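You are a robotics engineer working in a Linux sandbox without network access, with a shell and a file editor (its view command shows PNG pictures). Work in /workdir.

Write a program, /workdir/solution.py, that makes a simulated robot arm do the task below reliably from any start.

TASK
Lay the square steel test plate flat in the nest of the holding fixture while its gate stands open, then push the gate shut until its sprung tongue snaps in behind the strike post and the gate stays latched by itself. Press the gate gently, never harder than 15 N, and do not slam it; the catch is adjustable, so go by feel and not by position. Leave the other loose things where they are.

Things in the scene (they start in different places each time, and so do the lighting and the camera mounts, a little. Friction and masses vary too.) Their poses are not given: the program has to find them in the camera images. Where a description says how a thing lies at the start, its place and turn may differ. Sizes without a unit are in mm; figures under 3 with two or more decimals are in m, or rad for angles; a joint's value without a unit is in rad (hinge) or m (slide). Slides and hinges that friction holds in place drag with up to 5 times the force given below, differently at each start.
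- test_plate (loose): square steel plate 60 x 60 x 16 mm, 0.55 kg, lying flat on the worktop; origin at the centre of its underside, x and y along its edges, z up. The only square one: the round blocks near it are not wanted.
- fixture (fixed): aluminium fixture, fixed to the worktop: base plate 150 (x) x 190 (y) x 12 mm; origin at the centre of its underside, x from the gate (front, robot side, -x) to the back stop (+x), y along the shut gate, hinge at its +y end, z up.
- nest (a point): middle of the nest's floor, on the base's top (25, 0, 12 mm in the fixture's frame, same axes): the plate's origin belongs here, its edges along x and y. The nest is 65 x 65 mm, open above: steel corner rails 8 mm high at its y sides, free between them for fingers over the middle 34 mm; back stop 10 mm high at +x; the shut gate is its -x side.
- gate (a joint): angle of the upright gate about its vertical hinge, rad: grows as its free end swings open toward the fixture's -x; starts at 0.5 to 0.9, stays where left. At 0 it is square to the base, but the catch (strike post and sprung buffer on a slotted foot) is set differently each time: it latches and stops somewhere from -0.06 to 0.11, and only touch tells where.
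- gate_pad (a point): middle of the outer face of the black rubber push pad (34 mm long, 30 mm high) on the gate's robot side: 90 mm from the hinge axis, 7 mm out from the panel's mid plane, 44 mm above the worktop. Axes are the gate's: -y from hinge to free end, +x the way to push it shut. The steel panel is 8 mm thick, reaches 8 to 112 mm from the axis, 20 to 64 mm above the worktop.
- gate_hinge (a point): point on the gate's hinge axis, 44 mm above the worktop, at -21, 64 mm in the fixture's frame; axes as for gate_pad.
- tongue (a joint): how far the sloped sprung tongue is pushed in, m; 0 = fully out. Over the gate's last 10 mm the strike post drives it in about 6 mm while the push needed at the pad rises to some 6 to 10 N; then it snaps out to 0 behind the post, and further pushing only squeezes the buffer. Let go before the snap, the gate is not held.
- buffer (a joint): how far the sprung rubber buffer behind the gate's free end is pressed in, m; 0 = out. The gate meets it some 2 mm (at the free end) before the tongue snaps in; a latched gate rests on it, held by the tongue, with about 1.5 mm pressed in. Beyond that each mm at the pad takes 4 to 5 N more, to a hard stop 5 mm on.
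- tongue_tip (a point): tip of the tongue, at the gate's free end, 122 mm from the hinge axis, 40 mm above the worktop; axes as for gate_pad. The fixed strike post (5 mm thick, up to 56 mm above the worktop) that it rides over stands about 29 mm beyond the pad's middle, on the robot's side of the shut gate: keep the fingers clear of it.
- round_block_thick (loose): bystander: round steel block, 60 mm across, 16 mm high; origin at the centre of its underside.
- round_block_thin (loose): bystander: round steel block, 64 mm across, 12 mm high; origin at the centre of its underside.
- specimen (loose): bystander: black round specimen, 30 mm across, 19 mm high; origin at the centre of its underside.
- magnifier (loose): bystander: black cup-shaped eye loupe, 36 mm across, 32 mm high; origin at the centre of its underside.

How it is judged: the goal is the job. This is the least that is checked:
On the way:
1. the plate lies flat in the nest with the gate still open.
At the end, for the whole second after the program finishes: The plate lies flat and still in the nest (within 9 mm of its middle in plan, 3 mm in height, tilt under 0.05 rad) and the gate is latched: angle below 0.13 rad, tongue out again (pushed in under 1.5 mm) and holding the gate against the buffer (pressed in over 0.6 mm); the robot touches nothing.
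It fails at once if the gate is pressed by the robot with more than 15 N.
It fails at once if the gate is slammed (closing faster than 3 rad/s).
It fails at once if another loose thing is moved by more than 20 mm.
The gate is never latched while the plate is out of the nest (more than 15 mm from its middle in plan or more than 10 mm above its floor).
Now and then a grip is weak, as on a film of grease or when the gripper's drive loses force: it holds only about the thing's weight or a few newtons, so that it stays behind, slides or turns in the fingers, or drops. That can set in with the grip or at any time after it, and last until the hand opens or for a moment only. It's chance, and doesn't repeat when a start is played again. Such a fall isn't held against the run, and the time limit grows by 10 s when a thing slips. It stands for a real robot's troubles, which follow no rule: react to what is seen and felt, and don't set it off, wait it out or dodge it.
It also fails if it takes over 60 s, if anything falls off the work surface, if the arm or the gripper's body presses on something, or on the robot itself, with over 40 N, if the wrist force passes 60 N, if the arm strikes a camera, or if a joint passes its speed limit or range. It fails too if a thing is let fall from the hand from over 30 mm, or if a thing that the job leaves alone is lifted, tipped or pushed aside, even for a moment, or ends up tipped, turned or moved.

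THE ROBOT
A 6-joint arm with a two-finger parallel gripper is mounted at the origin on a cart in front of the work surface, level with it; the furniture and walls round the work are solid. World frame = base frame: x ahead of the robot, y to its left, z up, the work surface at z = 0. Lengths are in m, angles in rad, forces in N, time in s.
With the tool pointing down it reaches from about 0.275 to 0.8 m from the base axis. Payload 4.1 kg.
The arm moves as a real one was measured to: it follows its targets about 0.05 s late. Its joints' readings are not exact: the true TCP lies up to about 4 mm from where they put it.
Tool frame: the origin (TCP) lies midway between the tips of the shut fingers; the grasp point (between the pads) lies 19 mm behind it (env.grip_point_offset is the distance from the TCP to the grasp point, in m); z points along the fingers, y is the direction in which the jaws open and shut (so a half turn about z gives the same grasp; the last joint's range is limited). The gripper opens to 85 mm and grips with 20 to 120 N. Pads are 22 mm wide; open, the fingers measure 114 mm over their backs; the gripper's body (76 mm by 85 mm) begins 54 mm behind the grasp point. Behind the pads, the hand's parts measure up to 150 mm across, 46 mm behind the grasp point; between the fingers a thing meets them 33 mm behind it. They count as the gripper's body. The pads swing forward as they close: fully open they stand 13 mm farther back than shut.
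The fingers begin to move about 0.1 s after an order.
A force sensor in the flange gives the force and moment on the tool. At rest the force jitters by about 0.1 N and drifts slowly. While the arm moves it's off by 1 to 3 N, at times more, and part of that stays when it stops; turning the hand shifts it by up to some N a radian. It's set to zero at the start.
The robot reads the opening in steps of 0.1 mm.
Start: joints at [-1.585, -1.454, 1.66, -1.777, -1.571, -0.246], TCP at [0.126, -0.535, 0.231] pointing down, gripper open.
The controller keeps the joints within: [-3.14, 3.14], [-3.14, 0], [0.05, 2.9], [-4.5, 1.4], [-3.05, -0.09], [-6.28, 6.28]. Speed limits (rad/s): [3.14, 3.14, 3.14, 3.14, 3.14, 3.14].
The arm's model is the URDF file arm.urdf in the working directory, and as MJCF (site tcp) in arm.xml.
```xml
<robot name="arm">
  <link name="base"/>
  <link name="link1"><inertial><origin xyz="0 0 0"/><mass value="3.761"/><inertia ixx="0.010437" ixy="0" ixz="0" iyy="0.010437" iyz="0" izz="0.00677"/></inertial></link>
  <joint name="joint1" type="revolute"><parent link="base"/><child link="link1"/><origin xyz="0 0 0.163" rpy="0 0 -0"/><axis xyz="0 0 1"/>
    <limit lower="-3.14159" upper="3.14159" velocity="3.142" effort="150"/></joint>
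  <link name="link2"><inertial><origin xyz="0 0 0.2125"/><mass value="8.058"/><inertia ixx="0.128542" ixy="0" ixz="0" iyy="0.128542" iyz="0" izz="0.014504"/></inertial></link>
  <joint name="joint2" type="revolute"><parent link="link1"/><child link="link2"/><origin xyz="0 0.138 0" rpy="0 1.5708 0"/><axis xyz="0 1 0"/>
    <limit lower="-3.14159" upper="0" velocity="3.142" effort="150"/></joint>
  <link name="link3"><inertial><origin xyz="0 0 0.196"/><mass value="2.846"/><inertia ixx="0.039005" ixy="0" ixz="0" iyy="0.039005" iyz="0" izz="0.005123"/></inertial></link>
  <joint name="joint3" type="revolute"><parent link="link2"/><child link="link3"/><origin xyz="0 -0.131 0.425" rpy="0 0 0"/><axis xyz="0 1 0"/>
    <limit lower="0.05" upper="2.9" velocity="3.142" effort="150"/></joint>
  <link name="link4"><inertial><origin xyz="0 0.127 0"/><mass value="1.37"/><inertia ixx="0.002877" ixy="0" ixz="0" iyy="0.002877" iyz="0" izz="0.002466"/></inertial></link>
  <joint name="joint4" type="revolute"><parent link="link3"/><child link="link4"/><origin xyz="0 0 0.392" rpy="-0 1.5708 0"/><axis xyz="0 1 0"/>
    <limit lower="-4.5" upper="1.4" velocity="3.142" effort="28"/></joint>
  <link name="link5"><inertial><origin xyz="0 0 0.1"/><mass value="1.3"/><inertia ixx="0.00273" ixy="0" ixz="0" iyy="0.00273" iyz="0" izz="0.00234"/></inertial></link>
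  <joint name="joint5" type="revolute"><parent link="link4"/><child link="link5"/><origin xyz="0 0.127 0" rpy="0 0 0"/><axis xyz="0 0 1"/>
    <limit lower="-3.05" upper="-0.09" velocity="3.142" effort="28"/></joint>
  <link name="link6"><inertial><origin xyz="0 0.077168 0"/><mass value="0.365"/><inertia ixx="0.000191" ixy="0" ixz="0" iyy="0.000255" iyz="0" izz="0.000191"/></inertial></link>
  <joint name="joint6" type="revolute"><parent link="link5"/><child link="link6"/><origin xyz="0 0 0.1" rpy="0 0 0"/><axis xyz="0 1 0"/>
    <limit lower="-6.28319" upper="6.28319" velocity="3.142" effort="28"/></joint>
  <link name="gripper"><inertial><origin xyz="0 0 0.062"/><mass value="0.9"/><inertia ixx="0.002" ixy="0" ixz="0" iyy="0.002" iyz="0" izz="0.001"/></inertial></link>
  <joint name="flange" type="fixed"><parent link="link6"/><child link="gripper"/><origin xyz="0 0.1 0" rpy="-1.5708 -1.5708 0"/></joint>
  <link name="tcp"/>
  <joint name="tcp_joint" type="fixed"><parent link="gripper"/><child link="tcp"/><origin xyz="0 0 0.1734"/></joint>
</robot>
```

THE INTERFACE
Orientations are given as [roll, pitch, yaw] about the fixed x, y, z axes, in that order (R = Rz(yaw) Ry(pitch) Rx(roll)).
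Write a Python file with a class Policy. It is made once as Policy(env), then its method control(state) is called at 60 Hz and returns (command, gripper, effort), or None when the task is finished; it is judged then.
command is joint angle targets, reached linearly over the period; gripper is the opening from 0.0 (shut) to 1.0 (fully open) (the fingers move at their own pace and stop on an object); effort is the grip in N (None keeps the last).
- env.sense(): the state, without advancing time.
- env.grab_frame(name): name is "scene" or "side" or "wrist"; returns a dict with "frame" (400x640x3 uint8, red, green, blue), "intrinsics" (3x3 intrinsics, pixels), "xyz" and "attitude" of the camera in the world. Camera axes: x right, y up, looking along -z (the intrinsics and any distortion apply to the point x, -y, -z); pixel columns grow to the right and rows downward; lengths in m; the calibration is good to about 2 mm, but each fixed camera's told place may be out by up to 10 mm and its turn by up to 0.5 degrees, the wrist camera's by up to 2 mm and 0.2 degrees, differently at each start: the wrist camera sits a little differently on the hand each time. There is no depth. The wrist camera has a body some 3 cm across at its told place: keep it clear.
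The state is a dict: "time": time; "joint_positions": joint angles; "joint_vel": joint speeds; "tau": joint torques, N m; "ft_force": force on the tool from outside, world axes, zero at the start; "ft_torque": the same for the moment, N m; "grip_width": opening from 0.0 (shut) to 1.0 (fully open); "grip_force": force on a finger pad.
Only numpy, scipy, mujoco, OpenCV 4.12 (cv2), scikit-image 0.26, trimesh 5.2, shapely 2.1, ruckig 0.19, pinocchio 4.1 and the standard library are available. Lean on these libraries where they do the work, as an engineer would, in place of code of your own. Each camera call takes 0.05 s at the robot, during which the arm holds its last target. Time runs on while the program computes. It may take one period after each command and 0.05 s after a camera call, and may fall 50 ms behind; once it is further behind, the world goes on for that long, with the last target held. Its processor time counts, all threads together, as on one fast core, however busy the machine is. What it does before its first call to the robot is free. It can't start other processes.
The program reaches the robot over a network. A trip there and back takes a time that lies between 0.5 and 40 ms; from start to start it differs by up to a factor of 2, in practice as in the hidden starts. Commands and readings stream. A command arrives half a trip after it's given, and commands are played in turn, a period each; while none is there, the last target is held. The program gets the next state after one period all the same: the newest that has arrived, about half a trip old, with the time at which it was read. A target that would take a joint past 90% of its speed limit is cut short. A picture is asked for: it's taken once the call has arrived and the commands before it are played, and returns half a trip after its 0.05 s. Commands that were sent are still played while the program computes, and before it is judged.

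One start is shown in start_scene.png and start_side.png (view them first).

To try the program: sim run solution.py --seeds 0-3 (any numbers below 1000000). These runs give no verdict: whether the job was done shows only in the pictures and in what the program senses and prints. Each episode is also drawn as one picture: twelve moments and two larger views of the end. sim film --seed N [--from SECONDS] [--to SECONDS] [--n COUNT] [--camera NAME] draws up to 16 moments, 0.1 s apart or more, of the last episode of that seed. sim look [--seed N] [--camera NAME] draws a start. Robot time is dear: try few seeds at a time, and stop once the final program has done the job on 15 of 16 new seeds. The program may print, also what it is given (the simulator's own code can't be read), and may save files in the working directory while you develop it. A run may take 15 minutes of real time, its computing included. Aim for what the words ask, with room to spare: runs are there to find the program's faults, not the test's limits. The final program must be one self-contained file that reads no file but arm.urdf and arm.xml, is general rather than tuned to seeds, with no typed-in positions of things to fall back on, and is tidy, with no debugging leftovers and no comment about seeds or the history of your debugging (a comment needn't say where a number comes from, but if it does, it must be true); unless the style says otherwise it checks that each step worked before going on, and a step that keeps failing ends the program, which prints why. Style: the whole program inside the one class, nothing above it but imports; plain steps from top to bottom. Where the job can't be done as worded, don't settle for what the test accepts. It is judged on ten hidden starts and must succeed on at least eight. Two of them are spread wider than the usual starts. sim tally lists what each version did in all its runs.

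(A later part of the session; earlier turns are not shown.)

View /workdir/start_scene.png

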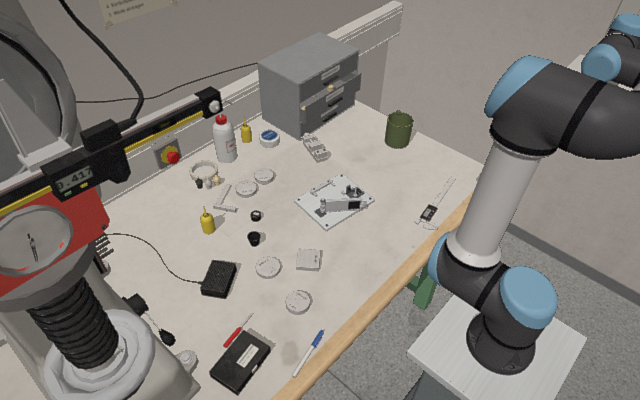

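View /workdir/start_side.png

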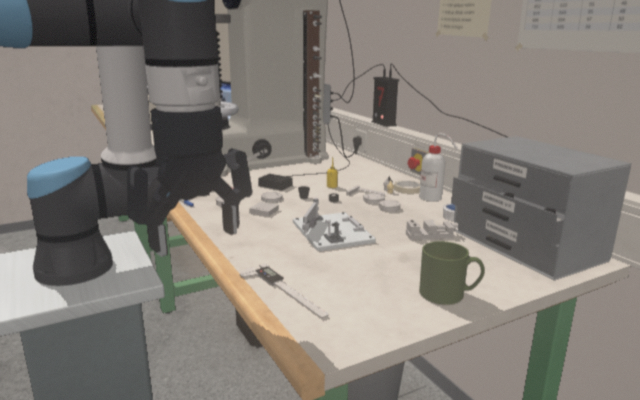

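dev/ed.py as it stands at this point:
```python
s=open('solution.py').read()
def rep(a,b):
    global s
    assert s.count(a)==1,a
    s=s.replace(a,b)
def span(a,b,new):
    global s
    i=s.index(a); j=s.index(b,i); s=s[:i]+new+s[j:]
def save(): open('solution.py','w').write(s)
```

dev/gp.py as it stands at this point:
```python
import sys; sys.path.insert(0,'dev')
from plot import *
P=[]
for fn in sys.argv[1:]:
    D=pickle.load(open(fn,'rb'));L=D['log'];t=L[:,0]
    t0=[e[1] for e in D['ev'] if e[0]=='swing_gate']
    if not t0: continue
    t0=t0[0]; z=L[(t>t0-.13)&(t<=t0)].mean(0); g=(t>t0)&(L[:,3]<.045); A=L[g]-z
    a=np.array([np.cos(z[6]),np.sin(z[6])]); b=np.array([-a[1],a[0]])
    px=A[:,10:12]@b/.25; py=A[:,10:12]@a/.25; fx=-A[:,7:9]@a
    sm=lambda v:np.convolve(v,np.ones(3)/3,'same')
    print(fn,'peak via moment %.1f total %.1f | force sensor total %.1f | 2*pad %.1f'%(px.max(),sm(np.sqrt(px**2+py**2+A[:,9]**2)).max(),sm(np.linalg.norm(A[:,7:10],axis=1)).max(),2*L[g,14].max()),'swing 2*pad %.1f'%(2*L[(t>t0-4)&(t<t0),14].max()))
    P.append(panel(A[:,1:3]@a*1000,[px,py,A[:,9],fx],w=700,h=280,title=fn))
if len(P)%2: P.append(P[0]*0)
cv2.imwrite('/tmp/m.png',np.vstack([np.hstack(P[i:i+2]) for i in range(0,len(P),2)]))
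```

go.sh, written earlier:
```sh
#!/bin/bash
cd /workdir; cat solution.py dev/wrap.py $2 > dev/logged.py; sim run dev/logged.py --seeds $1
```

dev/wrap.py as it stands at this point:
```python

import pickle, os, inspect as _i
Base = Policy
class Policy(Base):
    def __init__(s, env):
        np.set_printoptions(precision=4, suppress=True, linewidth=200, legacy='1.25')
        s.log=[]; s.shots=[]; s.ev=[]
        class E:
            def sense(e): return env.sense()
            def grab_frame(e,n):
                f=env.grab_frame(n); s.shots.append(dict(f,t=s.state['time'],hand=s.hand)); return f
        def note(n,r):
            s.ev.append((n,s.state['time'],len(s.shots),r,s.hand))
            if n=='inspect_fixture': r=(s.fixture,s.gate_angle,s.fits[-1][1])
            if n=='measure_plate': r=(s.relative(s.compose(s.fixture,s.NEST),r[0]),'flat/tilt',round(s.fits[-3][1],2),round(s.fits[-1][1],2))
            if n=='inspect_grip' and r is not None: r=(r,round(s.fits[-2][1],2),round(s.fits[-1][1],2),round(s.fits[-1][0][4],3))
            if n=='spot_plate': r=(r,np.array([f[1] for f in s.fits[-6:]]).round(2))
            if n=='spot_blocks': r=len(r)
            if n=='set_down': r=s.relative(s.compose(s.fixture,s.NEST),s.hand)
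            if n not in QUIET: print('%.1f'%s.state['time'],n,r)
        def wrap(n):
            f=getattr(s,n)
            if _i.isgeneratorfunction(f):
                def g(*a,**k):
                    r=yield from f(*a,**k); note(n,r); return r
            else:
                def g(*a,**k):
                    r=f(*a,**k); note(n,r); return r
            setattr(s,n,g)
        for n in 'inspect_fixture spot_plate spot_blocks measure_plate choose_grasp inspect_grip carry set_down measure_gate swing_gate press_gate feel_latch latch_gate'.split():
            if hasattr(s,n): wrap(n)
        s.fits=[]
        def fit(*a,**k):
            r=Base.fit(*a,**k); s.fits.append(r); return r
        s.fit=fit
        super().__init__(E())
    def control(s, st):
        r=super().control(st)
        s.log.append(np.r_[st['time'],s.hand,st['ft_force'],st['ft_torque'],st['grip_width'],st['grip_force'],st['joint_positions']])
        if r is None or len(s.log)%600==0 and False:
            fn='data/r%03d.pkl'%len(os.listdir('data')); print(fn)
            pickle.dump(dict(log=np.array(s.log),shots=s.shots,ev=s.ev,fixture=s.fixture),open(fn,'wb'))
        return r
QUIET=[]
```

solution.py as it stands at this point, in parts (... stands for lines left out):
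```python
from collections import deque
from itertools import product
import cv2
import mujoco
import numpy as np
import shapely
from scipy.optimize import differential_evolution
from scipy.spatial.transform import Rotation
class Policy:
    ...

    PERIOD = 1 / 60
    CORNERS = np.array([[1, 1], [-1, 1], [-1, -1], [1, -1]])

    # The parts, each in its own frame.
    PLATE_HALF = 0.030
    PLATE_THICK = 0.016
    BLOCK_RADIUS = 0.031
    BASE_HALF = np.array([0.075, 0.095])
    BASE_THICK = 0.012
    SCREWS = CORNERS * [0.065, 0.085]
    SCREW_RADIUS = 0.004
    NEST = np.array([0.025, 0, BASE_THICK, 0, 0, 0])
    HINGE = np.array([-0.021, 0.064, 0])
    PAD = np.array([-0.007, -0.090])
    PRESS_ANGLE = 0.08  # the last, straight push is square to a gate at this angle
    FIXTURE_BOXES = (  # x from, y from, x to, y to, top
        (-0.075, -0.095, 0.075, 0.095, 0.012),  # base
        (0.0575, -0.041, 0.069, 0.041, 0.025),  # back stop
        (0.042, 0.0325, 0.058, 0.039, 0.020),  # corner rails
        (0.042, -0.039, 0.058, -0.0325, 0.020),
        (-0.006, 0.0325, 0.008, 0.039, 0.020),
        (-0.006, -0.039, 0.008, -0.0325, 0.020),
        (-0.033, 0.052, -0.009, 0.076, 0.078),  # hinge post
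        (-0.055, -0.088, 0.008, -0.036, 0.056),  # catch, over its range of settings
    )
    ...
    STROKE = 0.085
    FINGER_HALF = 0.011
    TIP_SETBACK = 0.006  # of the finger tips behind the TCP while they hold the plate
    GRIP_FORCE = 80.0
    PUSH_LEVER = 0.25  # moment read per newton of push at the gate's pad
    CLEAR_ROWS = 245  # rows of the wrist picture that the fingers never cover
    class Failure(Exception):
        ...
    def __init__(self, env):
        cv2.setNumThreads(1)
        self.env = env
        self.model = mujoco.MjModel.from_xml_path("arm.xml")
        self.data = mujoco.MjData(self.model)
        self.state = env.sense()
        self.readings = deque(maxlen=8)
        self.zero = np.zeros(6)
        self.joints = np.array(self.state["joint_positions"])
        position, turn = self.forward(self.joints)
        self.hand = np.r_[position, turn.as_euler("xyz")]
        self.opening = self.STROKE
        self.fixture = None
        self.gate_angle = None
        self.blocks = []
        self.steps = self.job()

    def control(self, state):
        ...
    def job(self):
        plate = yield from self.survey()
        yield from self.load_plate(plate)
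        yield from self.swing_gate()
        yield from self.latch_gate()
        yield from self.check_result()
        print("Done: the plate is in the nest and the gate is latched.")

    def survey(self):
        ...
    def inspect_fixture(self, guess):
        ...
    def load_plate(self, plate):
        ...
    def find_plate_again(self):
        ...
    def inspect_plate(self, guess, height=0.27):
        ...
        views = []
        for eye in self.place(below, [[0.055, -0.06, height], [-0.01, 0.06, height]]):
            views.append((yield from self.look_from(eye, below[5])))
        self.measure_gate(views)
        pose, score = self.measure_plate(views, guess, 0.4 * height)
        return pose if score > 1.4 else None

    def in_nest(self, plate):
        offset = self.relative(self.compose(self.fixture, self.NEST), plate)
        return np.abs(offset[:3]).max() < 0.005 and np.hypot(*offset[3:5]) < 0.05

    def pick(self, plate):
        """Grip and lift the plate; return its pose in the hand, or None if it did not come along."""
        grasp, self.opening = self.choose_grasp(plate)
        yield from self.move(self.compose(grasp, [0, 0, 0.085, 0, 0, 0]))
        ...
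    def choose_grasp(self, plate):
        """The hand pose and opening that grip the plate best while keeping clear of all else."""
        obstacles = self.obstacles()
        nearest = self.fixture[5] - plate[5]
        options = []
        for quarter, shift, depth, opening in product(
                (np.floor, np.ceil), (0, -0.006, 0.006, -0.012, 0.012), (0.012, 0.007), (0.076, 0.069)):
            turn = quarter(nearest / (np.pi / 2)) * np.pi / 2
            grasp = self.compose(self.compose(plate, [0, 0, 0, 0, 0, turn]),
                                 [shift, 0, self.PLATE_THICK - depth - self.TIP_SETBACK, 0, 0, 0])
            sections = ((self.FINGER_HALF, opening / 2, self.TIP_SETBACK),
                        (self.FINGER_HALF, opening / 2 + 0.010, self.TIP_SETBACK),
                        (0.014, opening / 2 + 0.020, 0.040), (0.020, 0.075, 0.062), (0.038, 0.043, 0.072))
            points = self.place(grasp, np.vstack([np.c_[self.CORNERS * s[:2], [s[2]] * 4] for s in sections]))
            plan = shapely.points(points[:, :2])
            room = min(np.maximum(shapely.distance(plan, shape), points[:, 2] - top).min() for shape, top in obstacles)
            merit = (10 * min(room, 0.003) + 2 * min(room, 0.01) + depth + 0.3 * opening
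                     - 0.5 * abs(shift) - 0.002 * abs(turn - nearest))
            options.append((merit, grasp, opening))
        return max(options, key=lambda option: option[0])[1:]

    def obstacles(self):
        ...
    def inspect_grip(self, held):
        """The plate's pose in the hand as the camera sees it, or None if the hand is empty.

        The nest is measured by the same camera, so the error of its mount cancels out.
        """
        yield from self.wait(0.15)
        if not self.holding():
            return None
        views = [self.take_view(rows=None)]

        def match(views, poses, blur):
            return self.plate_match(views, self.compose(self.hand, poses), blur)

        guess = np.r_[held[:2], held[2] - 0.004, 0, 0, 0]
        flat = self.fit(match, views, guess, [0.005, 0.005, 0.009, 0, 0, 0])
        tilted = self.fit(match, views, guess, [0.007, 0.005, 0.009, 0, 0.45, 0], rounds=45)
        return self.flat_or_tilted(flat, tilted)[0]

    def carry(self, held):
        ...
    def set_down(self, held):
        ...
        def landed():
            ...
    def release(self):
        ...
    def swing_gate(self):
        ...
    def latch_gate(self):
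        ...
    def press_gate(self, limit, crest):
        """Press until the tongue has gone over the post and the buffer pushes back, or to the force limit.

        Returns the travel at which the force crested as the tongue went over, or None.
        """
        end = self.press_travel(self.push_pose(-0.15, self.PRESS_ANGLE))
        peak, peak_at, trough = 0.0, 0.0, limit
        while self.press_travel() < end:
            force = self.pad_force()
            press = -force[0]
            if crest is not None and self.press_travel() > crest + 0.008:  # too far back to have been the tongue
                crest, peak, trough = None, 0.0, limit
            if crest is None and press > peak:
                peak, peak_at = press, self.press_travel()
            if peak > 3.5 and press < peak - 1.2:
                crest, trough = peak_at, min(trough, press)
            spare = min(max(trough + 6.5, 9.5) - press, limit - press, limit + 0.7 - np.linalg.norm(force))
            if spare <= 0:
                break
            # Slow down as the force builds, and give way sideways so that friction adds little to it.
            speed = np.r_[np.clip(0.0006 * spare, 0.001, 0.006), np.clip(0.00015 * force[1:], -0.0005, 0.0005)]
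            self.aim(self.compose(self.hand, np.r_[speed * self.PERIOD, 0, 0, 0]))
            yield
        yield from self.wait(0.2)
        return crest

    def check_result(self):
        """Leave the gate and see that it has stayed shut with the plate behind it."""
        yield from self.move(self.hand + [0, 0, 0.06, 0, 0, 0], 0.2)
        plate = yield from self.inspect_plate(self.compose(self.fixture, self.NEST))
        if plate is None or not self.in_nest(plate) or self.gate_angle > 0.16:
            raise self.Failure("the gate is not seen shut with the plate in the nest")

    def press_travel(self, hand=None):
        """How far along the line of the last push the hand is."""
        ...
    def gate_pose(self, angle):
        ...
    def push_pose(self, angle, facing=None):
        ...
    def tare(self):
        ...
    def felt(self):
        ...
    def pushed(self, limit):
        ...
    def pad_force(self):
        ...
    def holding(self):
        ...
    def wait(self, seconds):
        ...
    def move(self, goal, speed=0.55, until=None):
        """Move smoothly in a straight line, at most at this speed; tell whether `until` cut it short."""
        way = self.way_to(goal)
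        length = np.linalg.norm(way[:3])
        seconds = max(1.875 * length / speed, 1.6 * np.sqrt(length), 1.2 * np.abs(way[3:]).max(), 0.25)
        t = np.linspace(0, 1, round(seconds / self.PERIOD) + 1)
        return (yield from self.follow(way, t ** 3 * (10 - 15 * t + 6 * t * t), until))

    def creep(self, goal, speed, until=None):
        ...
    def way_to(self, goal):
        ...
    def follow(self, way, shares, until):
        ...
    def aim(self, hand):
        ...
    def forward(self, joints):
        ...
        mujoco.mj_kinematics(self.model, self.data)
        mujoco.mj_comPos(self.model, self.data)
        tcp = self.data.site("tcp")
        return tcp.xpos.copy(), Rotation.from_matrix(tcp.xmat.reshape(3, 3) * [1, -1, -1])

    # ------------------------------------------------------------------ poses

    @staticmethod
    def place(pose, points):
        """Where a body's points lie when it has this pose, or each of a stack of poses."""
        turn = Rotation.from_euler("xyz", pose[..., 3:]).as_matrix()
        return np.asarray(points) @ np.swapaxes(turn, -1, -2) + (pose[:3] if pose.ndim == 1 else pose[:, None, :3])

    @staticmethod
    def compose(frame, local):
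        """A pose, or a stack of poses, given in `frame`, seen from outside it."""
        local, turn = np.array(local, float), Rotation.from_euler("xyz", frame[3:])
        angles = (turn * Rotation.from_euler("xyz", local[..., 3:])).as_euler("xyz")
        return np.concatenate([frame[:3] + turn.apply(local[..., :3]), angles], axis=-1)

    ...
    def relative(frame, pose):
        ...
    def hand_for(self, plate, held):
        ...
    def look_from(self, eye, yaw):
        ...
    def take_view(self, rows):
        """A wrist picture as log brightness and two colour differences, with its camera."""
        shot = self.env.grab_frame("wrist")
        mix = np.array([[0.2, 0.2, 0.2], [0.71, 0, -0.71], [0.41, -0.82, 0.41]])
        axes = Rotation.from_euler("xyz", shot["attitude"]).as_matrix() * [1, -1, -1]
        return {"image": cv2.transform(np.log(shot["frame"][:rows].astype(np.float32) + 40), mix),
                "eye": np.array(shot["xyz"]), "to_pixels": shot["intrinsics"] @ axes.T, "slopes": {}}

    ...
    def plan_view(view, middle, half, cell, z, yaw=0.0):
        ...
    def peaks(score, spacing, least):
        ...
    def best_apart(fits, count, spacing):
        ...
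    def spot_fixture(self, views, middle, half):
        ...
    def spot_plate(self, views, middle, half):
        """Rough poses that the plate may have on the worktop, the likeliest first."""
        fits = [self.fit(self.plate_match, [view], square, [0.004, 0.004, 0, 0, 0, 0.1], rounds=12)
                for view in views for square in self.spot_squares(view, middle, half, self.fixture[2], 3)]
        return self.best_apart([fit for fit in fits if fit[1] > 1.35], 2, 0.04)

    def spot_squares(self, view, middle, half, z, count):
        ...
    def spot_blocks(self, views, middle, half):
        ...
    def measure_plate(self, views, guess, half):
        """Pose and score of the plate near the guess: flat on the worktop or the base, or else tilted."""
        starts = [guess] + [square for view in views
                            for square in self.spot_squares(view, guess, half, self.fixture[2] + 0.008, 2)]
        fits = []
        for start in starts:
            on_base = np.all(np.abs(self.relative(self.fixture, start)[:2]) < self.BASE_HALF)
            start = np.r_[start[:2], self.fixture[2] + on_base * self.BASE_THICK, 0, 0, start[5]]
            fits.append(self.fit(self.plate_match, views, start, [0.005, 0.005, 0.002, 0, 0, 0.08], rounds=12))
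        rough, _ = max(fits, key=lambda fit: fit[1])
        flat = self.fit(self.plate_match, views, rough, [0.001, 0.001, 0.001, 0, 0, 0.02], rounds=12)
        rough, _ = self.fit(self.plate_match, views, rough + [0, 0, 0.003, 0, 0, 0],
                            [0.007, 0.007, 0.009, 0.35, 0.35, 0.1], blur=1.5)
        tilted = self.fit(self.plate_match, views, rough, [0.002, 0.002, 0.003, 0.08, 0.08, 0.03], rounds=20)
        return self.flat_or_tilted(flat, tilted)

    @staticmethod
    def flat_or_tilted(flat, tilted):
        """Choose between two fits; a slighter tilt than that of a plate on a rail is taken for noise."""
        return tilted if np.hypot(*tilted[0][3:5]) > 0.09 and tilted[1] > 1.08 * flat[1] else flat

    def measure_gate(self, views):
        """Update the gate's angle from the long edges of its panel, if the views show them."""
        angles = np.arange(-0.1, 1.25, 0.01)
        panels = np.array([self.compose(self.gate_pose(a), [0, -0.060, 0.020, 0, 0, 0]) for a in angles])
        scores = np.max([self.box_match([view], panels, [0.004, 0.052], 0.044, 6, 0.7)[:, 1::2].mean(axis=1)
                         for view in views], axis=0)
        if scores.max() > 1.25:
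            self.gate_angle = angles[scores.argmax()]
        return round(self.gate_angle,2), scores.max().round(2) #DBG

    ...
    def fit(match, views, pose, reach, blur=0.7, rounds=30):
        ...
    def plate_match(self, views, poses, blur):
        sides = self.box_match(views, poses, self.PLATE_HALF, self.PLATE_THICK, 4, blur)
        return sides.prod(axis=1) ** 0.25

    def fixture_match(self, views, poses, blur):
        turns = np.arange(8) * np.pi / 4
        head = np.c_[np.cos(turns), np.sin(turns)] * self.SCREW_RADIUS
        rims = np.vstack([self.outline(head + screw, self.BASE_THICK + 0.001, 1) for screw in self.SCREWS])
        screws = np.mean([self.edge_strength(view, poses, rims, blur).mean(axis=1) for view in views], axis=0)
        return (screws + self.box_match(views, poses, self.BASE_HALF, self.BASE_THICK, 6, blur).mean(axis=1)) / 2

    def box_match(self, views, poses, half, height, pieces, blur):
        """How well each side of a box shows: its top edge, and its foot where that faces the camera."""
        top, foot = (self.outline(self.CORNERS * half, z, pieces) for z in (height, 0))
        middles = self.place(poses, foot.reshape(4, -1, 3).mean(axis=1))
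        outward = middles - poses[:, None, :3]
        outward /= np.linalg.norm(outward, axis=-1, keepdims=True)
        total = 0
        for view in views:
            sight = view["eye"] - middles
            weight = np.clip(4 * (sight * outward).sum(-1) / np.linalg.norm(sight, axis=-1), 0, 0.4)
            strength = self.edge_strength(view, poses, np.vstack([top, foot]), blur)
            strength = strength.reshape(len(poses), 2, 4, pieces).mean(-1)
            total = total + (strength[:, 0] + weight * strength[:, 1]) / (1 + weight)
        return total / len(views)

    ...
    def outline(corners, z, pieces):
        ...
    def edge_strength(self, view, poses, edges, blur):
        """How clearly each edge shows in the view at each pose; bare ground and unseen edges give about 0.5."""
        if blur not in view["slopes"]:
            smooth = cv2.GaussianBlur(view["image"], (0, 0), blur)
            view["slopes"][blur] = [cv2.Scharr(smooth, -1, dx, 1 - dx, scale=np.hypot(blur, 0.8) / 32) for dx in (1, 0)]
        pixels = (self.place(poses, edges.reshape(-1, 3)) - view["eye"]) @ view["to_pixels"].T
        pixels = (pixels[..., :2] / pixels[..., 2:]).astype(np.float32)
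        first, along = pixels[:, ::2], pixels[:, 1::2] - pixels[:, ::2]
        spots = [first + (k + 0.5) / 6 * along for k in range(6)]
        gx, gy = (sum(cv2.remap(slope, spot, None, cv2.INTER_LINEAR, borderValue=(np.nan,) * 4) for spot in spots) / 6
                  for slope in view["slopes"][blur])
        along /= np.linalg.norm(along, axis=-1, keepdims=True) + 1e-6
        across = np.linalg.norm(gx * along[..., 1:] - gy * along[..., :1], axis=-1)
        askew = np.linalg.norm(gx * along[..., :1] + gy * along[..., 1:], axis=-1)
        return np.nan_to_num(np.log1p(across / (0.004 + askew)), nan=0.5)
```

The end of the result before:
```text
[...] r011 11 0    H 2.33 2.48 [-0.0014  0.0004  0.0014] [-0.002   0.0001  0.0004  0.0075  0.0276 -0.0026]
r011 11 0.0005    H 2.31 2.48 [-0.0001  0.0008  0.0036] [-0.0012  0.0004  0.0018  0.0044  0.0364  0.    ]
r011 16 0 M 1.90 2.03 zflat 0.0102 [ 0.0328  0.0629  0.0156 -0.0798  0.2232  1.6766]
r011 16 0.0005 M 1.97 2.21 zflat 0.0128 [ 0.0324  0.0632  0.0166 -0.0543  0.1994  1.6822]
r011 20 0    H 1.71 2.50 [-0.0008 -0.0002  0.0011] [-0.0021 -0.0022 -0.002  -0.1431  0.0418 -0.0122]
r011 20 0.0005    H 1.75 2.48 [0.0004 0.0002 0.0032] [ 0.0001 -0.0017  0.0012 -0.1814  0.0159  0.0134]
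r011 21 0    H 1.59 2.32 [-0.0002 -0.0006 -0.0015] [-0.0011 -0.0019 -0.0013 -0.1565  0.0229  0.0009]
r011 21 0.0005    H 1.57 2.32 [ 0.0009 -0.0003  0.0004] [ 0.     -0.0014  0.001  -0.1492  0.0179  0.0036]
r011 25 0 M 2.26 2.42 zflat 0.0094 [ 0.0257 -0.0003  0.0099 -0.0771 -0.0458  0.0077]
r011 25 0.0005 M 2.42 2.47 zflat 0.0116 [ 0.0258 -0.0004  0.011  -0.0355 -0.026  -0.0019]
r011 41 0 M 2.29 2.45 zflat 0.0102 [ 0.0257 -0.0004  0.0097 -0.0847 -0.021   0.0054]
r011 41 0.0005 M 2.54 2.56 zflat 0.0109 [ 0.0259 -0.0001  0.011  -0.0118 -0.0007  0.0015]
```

```bash
cd /workdir; PYTHONPATH=dev python - <<'E'
import ed
from ed import *
span("        rough, _ = self.fit(self.plate_match, views, rough + [","    def measure_gate",'''        free = self.fit(self.plate_match, views, rough + [0, 0, 0.006, 0, 0, 0],
                        [0.007, 0.007, 0.011, 0.4, 0.4, 0.1], rounds=70)
        return free if free[1] > 1.06 * flat[1] else flat

''')
span("        tilted = self.fit(match, views, guess","    def carry",'''        _, level_score = self.fit(match, views, level, [0.002, 0.001, 0.003, 0.05, 0.07, 0], rounds=20)
        tilted, score = max((self.fit(match, views, level, reach) for reach in (
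            [0.003, 0.003, 0.005, 0.3, 0.08, 0], [0.007, 0.003, 0.007, 0, 0.45, 0])), key=lambda fit: fit[1])
        return tilted if score > 1.08 * level_score else level

''')
rep("        flat = self.fit(match, views, guess,","        level, _ = self.fit(match, views, guess,")
span('        if blur not in view["slopes"]','        pixels = (self.place','')
rep('view["slopes"][blur])','view["slopes"])')
span('        return {"image": cv2.transform','    @staticmethod\n    def plan_view','''        image = cv2.transform(np.log(shot["frame"][:rows].astype(np.float32) + 40), mix)
        smooth = cv2.GaussianBlur(image, (0, 0), 0.7)
        return {"image": image, "slopes": [cv2.Scharr(smooth, -1, dx, 1 - dx, scale=1 / 30) for dx in (1, 0)],
                "eye": np.array(shot["xyz"]), "to_pixels": shot["intrinsics"] @ axes.T}

''')
rep("self.PLATE_THICK, 4, blur)","self.PLATE_THICK, 4, self.PLATE_CHAMFER)")
rep("height, pieces, blur)","height, pieces, chamfer=0.0)")
rep("0.044, 6, 0.7)","0.044, 6)")
rep("blur=0.7, ","")
ed.s=ed.s.replace(", blur)",")")
rep("        top, foot = (self.outline(self.CORNERS * half, z, pieces) for z in (height, 0))\n",'''        top = self.outline(self.CORNERS * np.subtract(half, chamfer), height, pieces)
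        foot = self.outline(self.CORNERS * half, chamfer, pieces)
''')
rep("    BLOCK_RADIUS =","    PLATE_CHAMFER = 0.0005\n    BLOCK_RADIUS =")
rep('''            on_base = np.all(np.abs(self.relative(self.fixture, start)[:2]) < self.BASE_HALF)
''','')
rep("+ on_base *","+ self.over_base(start) *")
rep("    def in_nest",'''    def over_base(self, pose):
        return np.all(np.abs(self.relative(self.fixture, pose)[:2]) < self.BASE_HALF)

    def in_nest''')
rep("if fit[1] > 1.35]","if fit[1] > 1.35 and not self.over_base(fit[0])]")
rep("[0.005, 0.005, 0.002, 0, 0, 0.08]","[0.005, 0.005, 0.003, 0, 0, 0.08]")
save()
s=open('dev/wrap.py').read()
s=s.replace("round(s.fits[-3][1],2),round(s.fits[-1][1],2))","round(s.fits[-2][1],2),round(s.fits[-1][1],2))").replace("round(s.fits[-2][1],2),round(s.fits[-1][1],2),round(s.fits[-1][0][4],3))","np.array([f[1] for f in s.fits[-4:]]).round(2))").replace("QUIET=[]","QUIET=['swing_gate','latch_gate']")
open('dev/wrap.py','w').write(s)
s=open('dev/drop.py').read()
s=s.replace(",.105)",",.13)").replace(",.05)",",.065)").replace(",.02)",",.09)")
open('dev/drop.py','w').write(s)
import pickle,numpy as np
L=pickle.load(open('data/r008.pkl','rb'))['log']; v=abs(L[3:,15:]-L[:-3,15:])/(L[3:,:1]-L[:-3,:1]+1e-9); print(v.max(0),L[v.argmax(0),0])
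E
dev/go.sh 2-5 dev/drop.py
```

```text
[1.14647998 0.80639998 1.40183997 2.37167995 0.33215999 1.99727996] [ 1.05   17.2417 22.0917 22.0917 22.0917  7.775 ]
seed 2: ran (43.68 s, 3.12 s of it while the program computed)
  peaks (forces smoothed over 0.04 s; joint_speed as a share of its limit): {'wrist_N': 15.11, 'joint_speed': 0.57}
  printed:
    3.2 measure_gate (0.62, 2.28)
    3.2 inspect_fixture (array([ 0.6146, -0.0735, -0.0014,  0.    ,  0.    , -0.2091]), 0.6199999999999997, 2.160421445965767)
    4.4 spot_plate ([array([ 0.5309,  0.1686, -0.0014,  0.    ,  0.    ,  0.5278])], array([1.97, 1.21, 1.15, 1.82, 1.05, 1.04]))
    6.6 measure_gate (0.61, 2.3)
    6.6 measure_plate (array([-0.1568,  0.2189, -0.013 ,  0.    ,  0.    ,  0.7415]), 'flat/tilt', 2.22, 2.23)
    6.6 spot_blocks 2
    6.6 choose_grasp (array([ 0.5311,  0.168 , -0.0044,  0.    ,  0.    ,  0.5324]), 0.076)
    11.2 inspect_grip (array([-0.0007,  0.0004,  0.0014,  0.    ,  0.    ,  0.    ]), array([2.23, 2.4 , 2.4 , 2.4 ]))
    DROP 13.0083 [ 0.0363  0.129   0.0433  0.      0.     -0.    ]
    13.3 carry False
    15.6 measure_gate (0.61, 1.44)
    15.6 measure_plate (array([ 0.0096,  0.1104, -0.0048, -0.0385,  0.2666,  1.4258]), 'flat/tilt', 1.82, 2.11)
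    The plate was not seated in the nest: picking it up again.
    15.6 choose_grasp (array([ 0.6713,  0.0267,  0.0039, -0.2668, -0.0372, -0.3439]), 0.076)
    19.5 inspect_grip (array([0.0002, 0.0006, 0.0018, 0.    , 0.    , 0.    ]), array([1.94, 2.06, 2.06, 1.95]))
    21.2 carry True
    21.3 inspect_grip (array([-0.    ,  0.0005,  0.0015,  0.    ,  0.    ,  0.    ]), array([2.14, 2.22, 2.23, 2.21]))
    23.3 set_down [ 0.     -0.0005 -0.0018  0.      0.     -0.    ]
    25.7 measure_gate (0.61, 2.14)
    25.7 measure_plate (array([ 0.0003, -0.0007, -0.0002,  0.    ,  0.    ,  1.5698]), 'flat/tilt', 2.34, 2.36)
    38.7 press_gate -0.013242541486162353
    41.9 measure_gate (0.01, 2.65)
    41.9 measure_plate (array([ 0.0001, -0.0005, -0.0003,  0.    ,  0.    , -0.0034]), 'flat/tilt', 2.48, 2.5)
    Done: the plate is in the nest and the gate is latched.
    data/r014.pkl
seed 3: ran (41.66 s, 3.07 s of it while the program computed)
  peaks (forces smoothed over 0.04 s; joint_speed as a share of its limit): {'wrist_N': 13.89, 'joint_speed': 0.46}
  printed:
    3.2 measure_gate (0.8, 1.55)
    3.2 inspect_fixture (array([ 0.6154, -0.1152, -0.0002,  0.    ,  0.    ,  0.0369]), 0.7999999999999996, 2.090095341205597)
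    4.5 spot_plate ([array([ 0.4891,  0.2052, -0.0002,  0.    ,  0.    ,  1.3418])], array([2.25, 0.93, 1.28, 1.75, 1.47, 0.94]))
    6.7 measure_gate (0.8, 0.6)
    6.7 measure_plate (array([-0.1378,  0.322 , -0.0085,  0.    ,  0.    ,  1.3076]), 'flat/tilt', 2.0, 2.0)
    6.7 spot_blocks 2
    6.7 choose_grasp (array([ 0.4908,  0.2025,  0.0013,  0.    ,  0.    , -0.2262]), 0.076)
    10.9 inspect_grip (array([-0.0002,  0.0004, -0.0029,  0.    ,  0.    ,  0.    ]), array([1.44, 1.61, 1.61, 1.61]))
    DROP 13.3417 [ 0.0311  0.0646  0.0442  0.      0.     -0.    ]
    13.7 carry False
    15.9 measure_gate (0.8, 1.2)
    15.9 measure_plate (array([ 0.0024,  0.0017, -0.0019,  0.    ,  0.    ,  0.0048]), 'flat/tilt', 2.22, 2.24)
    The plate was not seated in the nest: picking it up again.
    15.9 choose_grasp (array([ 0.6427, -0.1125,  0.0129,  0.    ,  0.    ,  0.0418]), 0.076)
    19.9 inspect_grip (array([ 0.0003,  0.0008, -0.0029,  0.    ,  0.    ,  0.    ]), array([1.52, 1.77, 1.77, 1.74]))
    20.4 carry True
    20.5 inspect_grip (array([ 0.0004,  0.0007, -0.0031,  0.    ,  0.    ,  0.    ]), array([1.51, 1.69, 1.69, 1.69]))
    22.6 set_down [-0.0004 -0.0007  0.0023  0.      0.     -0.    ]
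    24.9 measure_gate (0.8, 1.16)
    24.9 measure_plate (array([-0.0002,  0.0002, -0.0014,  0.    ,  0.    , -0.0019]), 'flat/tilt', 2.15, 2.25)
    36.9 press_gate -0.021598081842900872
    39.9 measure_gate (0.08, 1.95)
    39.9 measure_plate (array([-0.0003, -0.    , -0.0003,  0.    ,  0.    , -0.0037]), 'flat/tilt', 2.18, 2.29)
    Done: the plate is in the nest and the gate is latched.
    data/r012.pkl
seed 4: ran (43.73 s, 3.08 s of it while the program computed)
  peaks (forces smoothed over 0.04 s; joint_speed as a share of its limit): {'wrist_N': 15.96, 'joint_speed': 0.51}
  printed:
    3.3 measure_gate (0.86, 2.04)
    3.3 inspect_fixture (array([ 0.5673, -0.0255, -0.0031,  0.    ,  0.    , -0.2117]), 0.8599999999999995, 1.9913806021213531)
    4.3 spot_plate ([array([ 0.4655,  0.2104, -0.0031,  0.    ,  0.    ,  0.0884])], array([2.11, 1.12, 0.9 , 1.75, 1.3 , 0.95]))
    6.5 measure_gate (0.84, 1.98)
    6.5 measure_plate (array([-0.1719,  0.2067, -0.0096,  0.    ,  0.    ,  0.2975]), 'flat/tilt', 2.04, 2.05)
    6.5 spot_blocks 2
    6.5 choose_grasp (array([ 0.4671,  0.2074, -0.0026,  0.    ,  0.    ,  0.0858]), 0.076)
    10.7 inspect_grip (array([ 0.0003,  0.0005, -0.0009,  0.    ,  0.    ,  0.    ]), array([1.75, 2.02, 1.99, 1.99]))
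    DROP 12.7667 [0.0323 0.0889 0.0436 0.     0.     0.    ]
    13.1 carry False
    15.4 measure_gate (0.84, 1.52)
    15.4 measure_plate (array([ 0.0032,  0.0436,  0.0065, -0.004 ,  0.225 ,  1.5372]), 'flat/tilt', 1.83, 2.33)
    The plate was not seated in the nest: picking it up again.
    15.4 choose_grasp (array([ 0.6041,  0.0118,  0.0184, -0.225 , -0.0039, -0.2444]), 0.076)
    19.2 inspect_grip (array([ 0.    ,  0.0004, -0.0047,  0.    ,  0.    ,  0.    ]), array([1.89, 2.13, 2.12, 2.13]))
    20.6 carry True
    20.8 inspect_grip (array([ 0.0002,  0.0004, -0.0044,  0.    ,  0.    ,  0.    ]), array([1.77, 1.96, 1.97, 1.91]))
    22.7 set_down [-0.0002 -0.0004  0.004   0.      0.      0.    ]
    25.1 measure_gate (0.84, 1.62)
    25.1 measure_plate (array([ 0.0002, -0.0002,  0.0023,  0.    ,  0.    ,  1.5794]), 'flat/tilt', 2.29, 2.27)
    38.8 press_gate -0.014991659083461766
    42.0 measure_gate (0.01, 2.32)
    42.0 measure_plate (array([-0.0009,  0.    , -0.0004,  0.    ,  0.    ,  0.0111]), 'flat/tilt', 2.32, 2.33)
    Done: the plate is in the nest and the gate is latched.
    data/r015.pkl
seed 5: ran (40.82 s, 3.0 s of it while the program computed)
  peaks (forces smoothed over 0.04 s; joint_speed as a share of its limit): {'wrist_N': 15.67, 'joint_speed': 0.63}
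  printed:
    3.2 measure_gate (0.51, 2.43)
    3.2 inspect_fixture (array([ 0.6309, -0.0805, -0.0029,  0.    ,  0.    , -0.1131]), 0.5099999999999997, 2.0903562754392624)
    4.5 spot_plate ([array([ 0.4078,  0.254 , -0.0029,  0.    ,  0.    ,  0.4032])], array([1.42, 1.02, 1.04, 1.63, 1.35, 0.85]))
    6.6 measure_gate (0.51, 0.5)
    6.6 measure_plate (array([-0.2826,  0.3064, -0.0108,  0.    ,  0.    ,  0.5247]), 'flat/tilt', 2.01, 2.04)
    6.6 spot_blocks 2
    6.6 choose_grasp (array([ 0.4095,  0.2531, -0.0037,  0.    ,  0.    ,  0.4116]), 0.076)
    10.9 inspect_grip (array([ 0.0002, -0.    , -0.0001,  0.    ,  0.    ,  0.    ]), array([1.97, 2.17, 2.19, 2.05]))
    DROP 13.8667 [ 0.0314  0.075   0.042   0.      0.     -0.    ]
    14.2 carry False
    16.5 measure_gate (0.51, 2.33)
    16.5 measure_plate (array([-0.0114,  0.0149,  0.0071,  0.0139, -0.1599,  1.5569]), 'flat/tilt', 1.78, 2.14)
    The plate was not seated in the nest: picking it up again.
    16.5 choose_grasp (array([ 0.658 , -0.0684,  0.014 ,  0.1599,  0.0137, -0.1248]), 0.076)
    20.4 inspect_grip (array([-0.0131,  0.    , -0.0023,  0.    ,  0.    ,  0.    ]), array([1.93, 1.99, 2.  , 1.93]))
    21.7 carry True
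    21.9 inspect_grip (array([-0.0127, -0.    , -0.002 ,  0.    ,  0.    ,  0.    ]), array([2.1 , 2.11, 2.14, 2.11]))
    23.3 set_down [ 0.0127  0.      0.0052  0.      0.     -0.    ]
    25.6 measure_gate (0.51, 2.04)
    25.6 measure_plate (array([ 0.0007, -0.0001,  0.0035,  0.    ,  0.    ,  1.5683]), 'flat/tilt', 2.38, 2.4)
    36.0 press_gate -0.023650665450386073
    39.0 measure_gate (0.09, 2.43)
    39.0 measure_plate (array([ 0.0002, -0.0001,  0.0012,  0.    ,  0.    , -0.0007]), 'flat/tilt', 2.48, 2.49)
    Done: the plate is in the nest and the gate is latched.
    data/r013.pkl
seed 2 drawn, picture: /workdir/pics/film_17_2.png
seed 3 drawn, picture: /workdir/pics/film_17_3.png
seed 4 drawn, picture: /workdir/pics/film_17_4.png
seed 5 drawn, picture: /workdir/pics/film_17_5.png
4 run
```

```bash
cd /workdir; PYTHONPATH=dev python - <<'E'
from ed import *
span("        fits = []\n        for start in starts","    def measure_gate",'''        rough, flat_score = max((self.fit(self.plate_match, views, self.laid_flat(start),
                                          [0.005, 0.005, 0.003, 0, 0, 0.08], rounds=15) for start in starts),
                                key=lambda fit: fit[1])
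        free, free_score = self.fit(self.plate_match, views, rough + [0, 0, 0.006, 0, 0, 0],
                                    [0.007, 0.007, 0.011, 0.4, 0.4, 0.1], rounds=70)
        if free_score > 1.07 * flat_score:
            return free, free_score
        return self.fit(self.plate_match, views, self.laid_flat(rough), [0.001, 0.001, 0, 0, 0, 0.02], rounds=12)

    def laid_flat(self, pose):
        return np.r_[pose[:2], self.fixture[2] + self.over_base(pose) * self.BASE_THICK, 0, 0, pose[5]]

''')
rep("        return round(self.gate_angle,2), scores.max().round(2) #DBG\n","")
rep("(0, -0.006, 0.006, -0.012, 0.012)","(0, -0.005, 0.005, -0.012, 0.012)")
rep("np.hypot(*offset[3:5]) < 0.05","np.hypot(*offset[3:5]) < 0.09")
rep("    def in_nest(self, plate):\n",'''    def in_nest(self, plate):
        """Whether the plate lies on the nest's floor; one edge on a rail would tilt it by 0.13 rad."""
''')
rep('''        print("Done: the plate is in the nest and the gate is latched.")\n''','')
rep('''with the plate in the nest")
''','''with the plate in the nest")
        print(f"Done: the plate is in the nest and the gate is latched at {self.gate_angle:.2f} rad; "
              f"it was pressed with up to {self.hardest_press:.1f} N.")
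''')
rep("        self.blocks = []\n","        self.blocks = []\n        self.hardest_press = 0.0\n")
rep("            press = -force[0]\n","            press = -force[0]\n            self.hardest_press = max(self.hardest_press, np.linalg.norm(force))\n")
span("        length = np.linalg.norm(way[:3])","        t = np.linspace",'''        length, turn = np.linalg.norm(way[:3]), np.linalg.norm(way[3:])
        seconds = max(np.hypot(1.875 * length / speed, 1.2 * turn), 1.6 * np.sqrt(length), np.sqrt(turn), 0.25)
''')
save()
s=open('dev/wrap.py').read()
s=s.replace("            if n=='spot_blocks'","            if n=='measure_gate': r=round(s.gate_angle,2)\n            if n=='spot_blocks'")
open('dev/wrap.py','w').write(s)
E
dev/go.sh 10-15; python dev/gp.py data/r01[6-9].pkl data/r02*.pkl
```

View /tmp/m.png

```text
seed 10: ran (38.48 s, 2.59 s of it while the program computed)
  peaks (forces smoothed over 0.04 s; joint_speed as a share of its limit): {'wrist_N': 14.47, 'joint_speed': 0.45}
  printed:
    3.7 measure_gate 0.66
    3.7 inspect_fixture (array([ 0.6229, -0.1761, -0.0023,  0.    ,  0.    , -0.1775]), 0.6599999999999996, 2.132246047258377)
    5.3 spot_plate ([array([ 0.4305,  0.2742, -0.0023,  0.    ,  0.    ,  0.7122])], array([1.15, 1.04, 0.93, 1.34, 1.18, 1.56]))
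    7.5 measure_gate 0.66
    7.5 measure_plate (array([-0.2914,  0.4094, -0.012 ,  0.    ,  0.    ,  0.8852]), 'flat/tilt', 1.98, 1.93)
    7.5 spot_blocks 2
    7.5 choose_grasp (array([ 0.4329,  0.2738, -0.0043,  0.    ,  0.    , -0.8631]), 0.076)
    12.1 inspect_grip (array([0.0001, 0.0015, 0.0009, 0.    , 0.    , 0.    ]), array([1.84, 2.01, 2.  , 1.91]))
    16.1 carry True
    16.3 inspect_grip (array([0.0004, 0.0018, 0.0005, 0.    , 0.    , 0.    ]), array([1.91, 1.93, 1.93, 1.94]))
    18.3 set_down [-0.0004 -0.0018 -0.001   0.      0.      0.    ]
    20.7 measure_gate 0.65
    20.7 measure_plate (array([-0.0001,  0.0006,  0.    ,  0.    ,  0.    ,  1.5672]), 'flat/tilt', 2.1, 2.04)
    33.5 press_gate -0.014676345386633973
    36.6 measure_gate 0.02
    36.6 measure_plate (array([-0.0001,  0.0002,  0.    ,  0.    ,  0.    ,  0.0062]), 'flat/tilt', 2.12, 2.04)
    Done: the plate is in the nest and the gate is latched at 0.02 rad; it was pressed with up to 9.7 N.
    data/r019.pkl
seed 11: ran (36.64 s, 2.55 s of it while the program computed)
  peaks (forces smoothed over 0.04 s; joint_speed as a share of its limit): {'wrist_N': 12.65, 'joint_speed': 0.52}
  printed:
    3.8 measure_gate 0.88
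    3.8 inspect_fixture (array([ 0.5709, -0.0288, -0.0034,  0.    ,  0.    , -0.2364]), 0.8799999999999996, 2.0236883759498596)
    4.9 spot_plate ([array([ 0.4714,  0.255 , -0.0034,  0.    ,  0.    ,  0.1638])], array([1.96, 1.8 , 1.19, 1.81, 1.53, 1.03]))
    7.1 measure_gate 0.85
    7.1 measure_plate (array([-0.1864,  0.2502, -0.012 ,  0.    ,  0.    ,  0.3903]), 'flat/tilt', 2.08, 1.93)
    7.1 spot_blocks 1
    7.1 choose_grasp (array([ 0.4726,  0.2522, -0.0054,  0.    ,  0.    ,  0.1539]), 0.076)
    11.5 inspect_grip (array([-0.0005,  0.0002,  0.0023,  0.    ,  0.    ,  0.    ]), array([1.88, 2.1 , 2.1 , 2.03]))
    14.3 carry True
    14.4 inspect_grip (array([-0.0005, -0.    ,  0.0023,  0.    ,  0.    ,  0.    ]), array([2.  , 2.24, 2.24, 2.24]))
    16.2 set_down [ 0.0005  0.     -0.0011  0.      0.     -0.    ]
    18.6 measure_gate 0.88
    18.6 measure_plate (array([-0.0004, -0.0007,  0.    ,  0.    ,  0.    ,  1.5804]), 'flat/tilt', 2.44, 2.37)
    31.8 press_gate -0.019301729428690937
    34.8 measure_gate 0.07
    34.8 measure_plate (array([-0.0004, -0.0007,  0.    ,  0.    ,  0.    ,  1.5755]), 'flat/tilt', 2.52, 2.47)
    Done: the plate is in the nest and the gate is latched at 0.07 rad; it was pressed with up to 9.7 N.
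    data/r018.pkl
seed 12: ran (37.25 s, 2.45 s of it while the program computed)
  peaks (forces smoothed over 0.04 s; joint_speed as a share of its limit): {'wrist_N': 12.74, 'joint_speed': 0.51}
  printed:
    3.8 measure_gate 0.85
    3.8 inspect_fixture (array([ 0.5465, -0.1455, -0.0004,  0.    ,  0.    , -0.1646]), 0.8499999999999995, 2.2812899202108383)
    5.2 spot_plate ([array([ 0.6083,  0.0522, -0.0004,  0.    ,  0.    ,  0.6232])], array([1.99, 1.16, 1.03, 1.9 , 1.08, 1.03]))
    7.5 measure_gate 0.85
    7.5 measure_plate (array([ 0.0034,  0.2025, -0.012 ,  0.    ,  0.    ,  0.7862]), 'flat/tilt', 2.17, 2.1)
    7.5 spot_blocks 2
    7.5 choose_grasp (array([ 0.6077,  0.0495, -0.0024,  0.    ,  0.    , -0.9491]), 0.076)
    12.2 inspect_grip (array([0.0006, 0.0005, 0.0007, 0.    , 0.    , 0.    ]), array([1.94, 2.22, 2.22, 2.14]))
    14.6 carry True
    14.7 inspect_grip (array([ 0.0004,  0.0005, -0.    ,  0.    ,  0.    ,  0.    ]), array([2.25, 2.39, 2.38, 2.37]))
    16.8 set_down [-0.0004 -0.0005 -0.0009  0.      0.      0.    ]
    19.2 measure_gate 0.85
    19.2 measure_plate (array([-0.    ,  0.0007,  0.    ,  0.    ,  0.    ,  0.0028]), 'flat/tilt', 2.52, 2.38)
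    32.4 press_gate -0.018557088295585705
    35.4 measure_gate 0.04
    35.4 measure_plate (array([-0.0001,  0.0005,  0.    ,  0.    ,  0.    ,  0.0011]), 'flat/tilt', 2.48, 2.37)
    Done: the plate is in the nest and the gate is latched at 0.04 rad; it was pressed with up to 9.7 N.
    data/r017.pkl
seed 13: ran (35.68 s, 2.48 s of it while the program computed)
  peaks (forces smoothed over 0.04 s; joint_speed as a share of its limit): {'wrist_N': 16.57, 'joint_speed': 0.48}
  printed:
    3.8 measure_gate 0.86
    3.8 inspect_fixture (array([ 0.6533, -0.0216, -0.0008,  0.    ,  0.    , -0.1253]), 0.8599999999999995, 2.145649716258049)
    5.0 spot_plate ([array([ 0.5042,  0.0649, -0.0008,  0.    ,  0.    , -0.0705])], array([2.  , 1.6 , 1.16, 1.85, 1.52, 1.09]))
    7.2 measure_gate 0.86
    7.2 measure_plate (array([-0.1835,  0.066 , -0.012 ,  0.    ,  0.    ,  0.0594]), 'flat/tilt', 2.02, 1.83)
    7.2 spot_blocks 2
    7.2 choose_grasp (array([ 0.5042,  0.0637, -0.0028,  0.    ,  0.    , -0.0659]), 0.076)
    11.5 inspect_grip (array([ 0.    , -0.0005,  0.0008,  0.    ,  0.    ,  0.    ]), array([1.69, 1.86, 1.86, 1.86]))
    13.8 carry True
    14.0 inspect_grip (array([ 0.0004, -0.0002,  0.0013,  0.    ,  0.    ,  0.    ]), array([1.9 , 2.02, 2.02, 2.02]))
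    15.8 set_down [-0.0004  0.0002 -0.0009  0.      0.      0.    ]
    18.2 measure_gate 0.86
    18.2 measure_plate (array([-0.0005, -0.0009, -0.    ,  0.    ,  0.    , -0.0008]), 'flat/tilt', 2.17, 2.05)
    30.8 press_gate -0.02198689698417376
    33.9 measure_gate 0.08
    33.9 measure_plate (array([-0.0004, -0.0009, -0.    ,  0.    ,  0.    ,  1.5689]), 'flat/tilt', 2.16, 2.1)
    Done: the plate is in the nest and the gate is latched at 0.08 rad; it was pressed with up to 9.7 N.
    data/r016.pkl
seed 14: ran (38.33 s, 2.48 s of it while the program computed)
  peaks (forces smoothed over 0.04 s; joint_speed as a share of its limit): {'wrist_N': 22.73, 'joint_speed': 0.47}
  printed:
    3.8 measure_gate 0.68
    3.8 inspect_fixture (array([ 0.56  , -0.2446, -0.001 ,  0.    ,  0.    ,  0.1774]), 0.6799999999999996, 2.0518509447574615)
    5.6 spot_plate ([array([ 0.3825,  0.1787, -0.001 ,  0.    ,  0.    ,  0.5059])], array([0.9 , 1.13, 0.96, 1.6 , 1.28, 1.  ]))
    7.7 measure_gate 0.68
    7.7 measure_plate (array([-0.1256,  0.4469, -0.012 ,  0.    ,  0.    ,  0.3175]), 'flat/tilt', 1.79, 1.65)
    7.7 spot_blocks 2
    7.7 choose_grasp (array([ 0.3821,  0.1775, -0.003 ,  0.    ,  0.    ,  0.4948]), 0.076)
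    12.0 inspect_grip (array([0.0005, 0.    , 0.0009, 0.    , 0.    , 0.    ]), array([1.5 , 1.71, 1.71, 1.69]))
    15.5 carry True
    15.7 inspect_grip (array([0.0002, 0.0005, 0.0001, 0.    , 0.    , 0.    ]), array([2.01, 2.14, 2.15, 2.15]))
    17.7 set_down [-0.0002 -0.0005 -0.0007  0.      0.      0.    ]
    20.1 measure_gate 0.68
    20.1 measure_plate (array([-0.0003,  0.0006,  0.    ,  0.    ,  0.    ,  0.0141]), 'flat/tilt', 2.06, 2.05)
    33.4 press_gate -0.0134358558771394
    36.6 measure_gate -0.0
    36.6 measure_plate (array([-0.0003,  0.0007,  0.    ,  0.    ,  0.    ,  0.0085]), 'flat/tilt', 2.06, 2.04)
    Done: the plate is in the nest and the gate is latched at -0.00 rad; it was pressed with up to 9.5 N.
    data/r020.pkl
seed 15: ran (36.98 s, 2.42 s of it while the program computed)
  peaks (forces smoothed over 0.04 s; joint_speed as a share of its limit): {'wrist_N': 20.97, 'joint_speed': 0.55}
  printed:
    3.7 measure_gate 0.69
    3.7 inspect_fixture (array([ 0.5785, -0.0597,  0.0001,  0.    ,  0.    , -0.232 ]), 0.6899999999999996, 1.9833813607692719)
    4.9 spot_plate ([array([0.4255, 0.1836, 0.0001, 0.    , 0.    , 0.2683])], array([1.03, 0.88, 0.88, 1.34, 1.42, 0.83]))
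    7.1 measure_gate 0.69
    7.1 measure_plate (array([-0.2292,  0.2011, -0.012 ,  0.    ,  0.    ,  0.499 ]), 'flat/tilt', 2.03, 1.97)
    7.1 spot_blocks 2
    7.1 choose_grasp (array([ 0.426 ,  0.1829, -0.0019,  0.    ,  0.    ,  0.267 ]), 0.076)
    11.5 inspect_grip (array([0.0001, 0.0025, 0.0004, 0.    , 0.    , 0.    ]), array([1.9 , 2.05, 2.06, 2.05]))
    14.5 carry True
    14.7 inspect_grip (array([0.0001, 0.0023, 0.0004, 0.    , 0.    , 0.    ]), array([2.02, 2.22, 2.23, 2.22]))
    16.7 set_down [-0.0001 -0.0023 -0.0009  0.      0.     -0.    ]
    19.1 measure_gate 0.67
    19.1 measure_plate (array([-0.0001,  0.0004,  0.    ,  0.    ,  0.    , -0.0001]), 'flat/tilt', 2.28, 2.06)
    32.1 press_gate -0.014791732692180813
    35.2 measure_gate 0.01
    35.2 measure_plate (array([-0.0004,  0.0003,  0.    ,  0.    ,  0.    ,  1.5706]), 'flat/tilt', 2.26, 2.04)
    Done: the plate is in the nest and the gate is latched at 0.01 rad; it was pressed with up to 9.7 N.
    data/r021.pkl
seed 10 drawn, picture: /workdir/pics/film_23_10.png
seed 11 drawn, picture: /workdir/pics/film_23_11.png
seed 12 drawn, picture: /workdir/pics/film_23_12.png
seed 13 drawn, picture: /workdir/pics/film_23_13.png
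seed 14 drawn, picture: /workdir/pics/film_23_14.png
seed 15 drawn, picture: /workdir/pics/film_23_15.png
6 run
data/r016.pkl peak via moment 9.6 total 9.9 | force sensor total 10.4 | 2*pad 9.3 swing 2*pad 1.1
data/r017.pkl peak via moment 9.6 total 9.9 | force sensor total 10.5 | 2*pad 9.4 swing 2*pad 1.7
data/r018.pkl peak via moment 9.7 total 9.8 | force sensor total 10.7 | 2*pad 9.3 swing 2*pad 1.6
data/r019.pkl peak via moment 9.7 total 9.9 | force sensor total 11.4 | 2*pad 9.4 swing 2*pad 1.6
data/r020.pkl peak via moment 9.6 total 9.7 | force sensor total 9.8 | 2*pad 9.2 swing 2*pad 1.2
data/r021.pkl peak via moment 9.7 total 9.9 | force sensor total 10.4 | 2*pad 9.4 swing 2*pad 1.1
```

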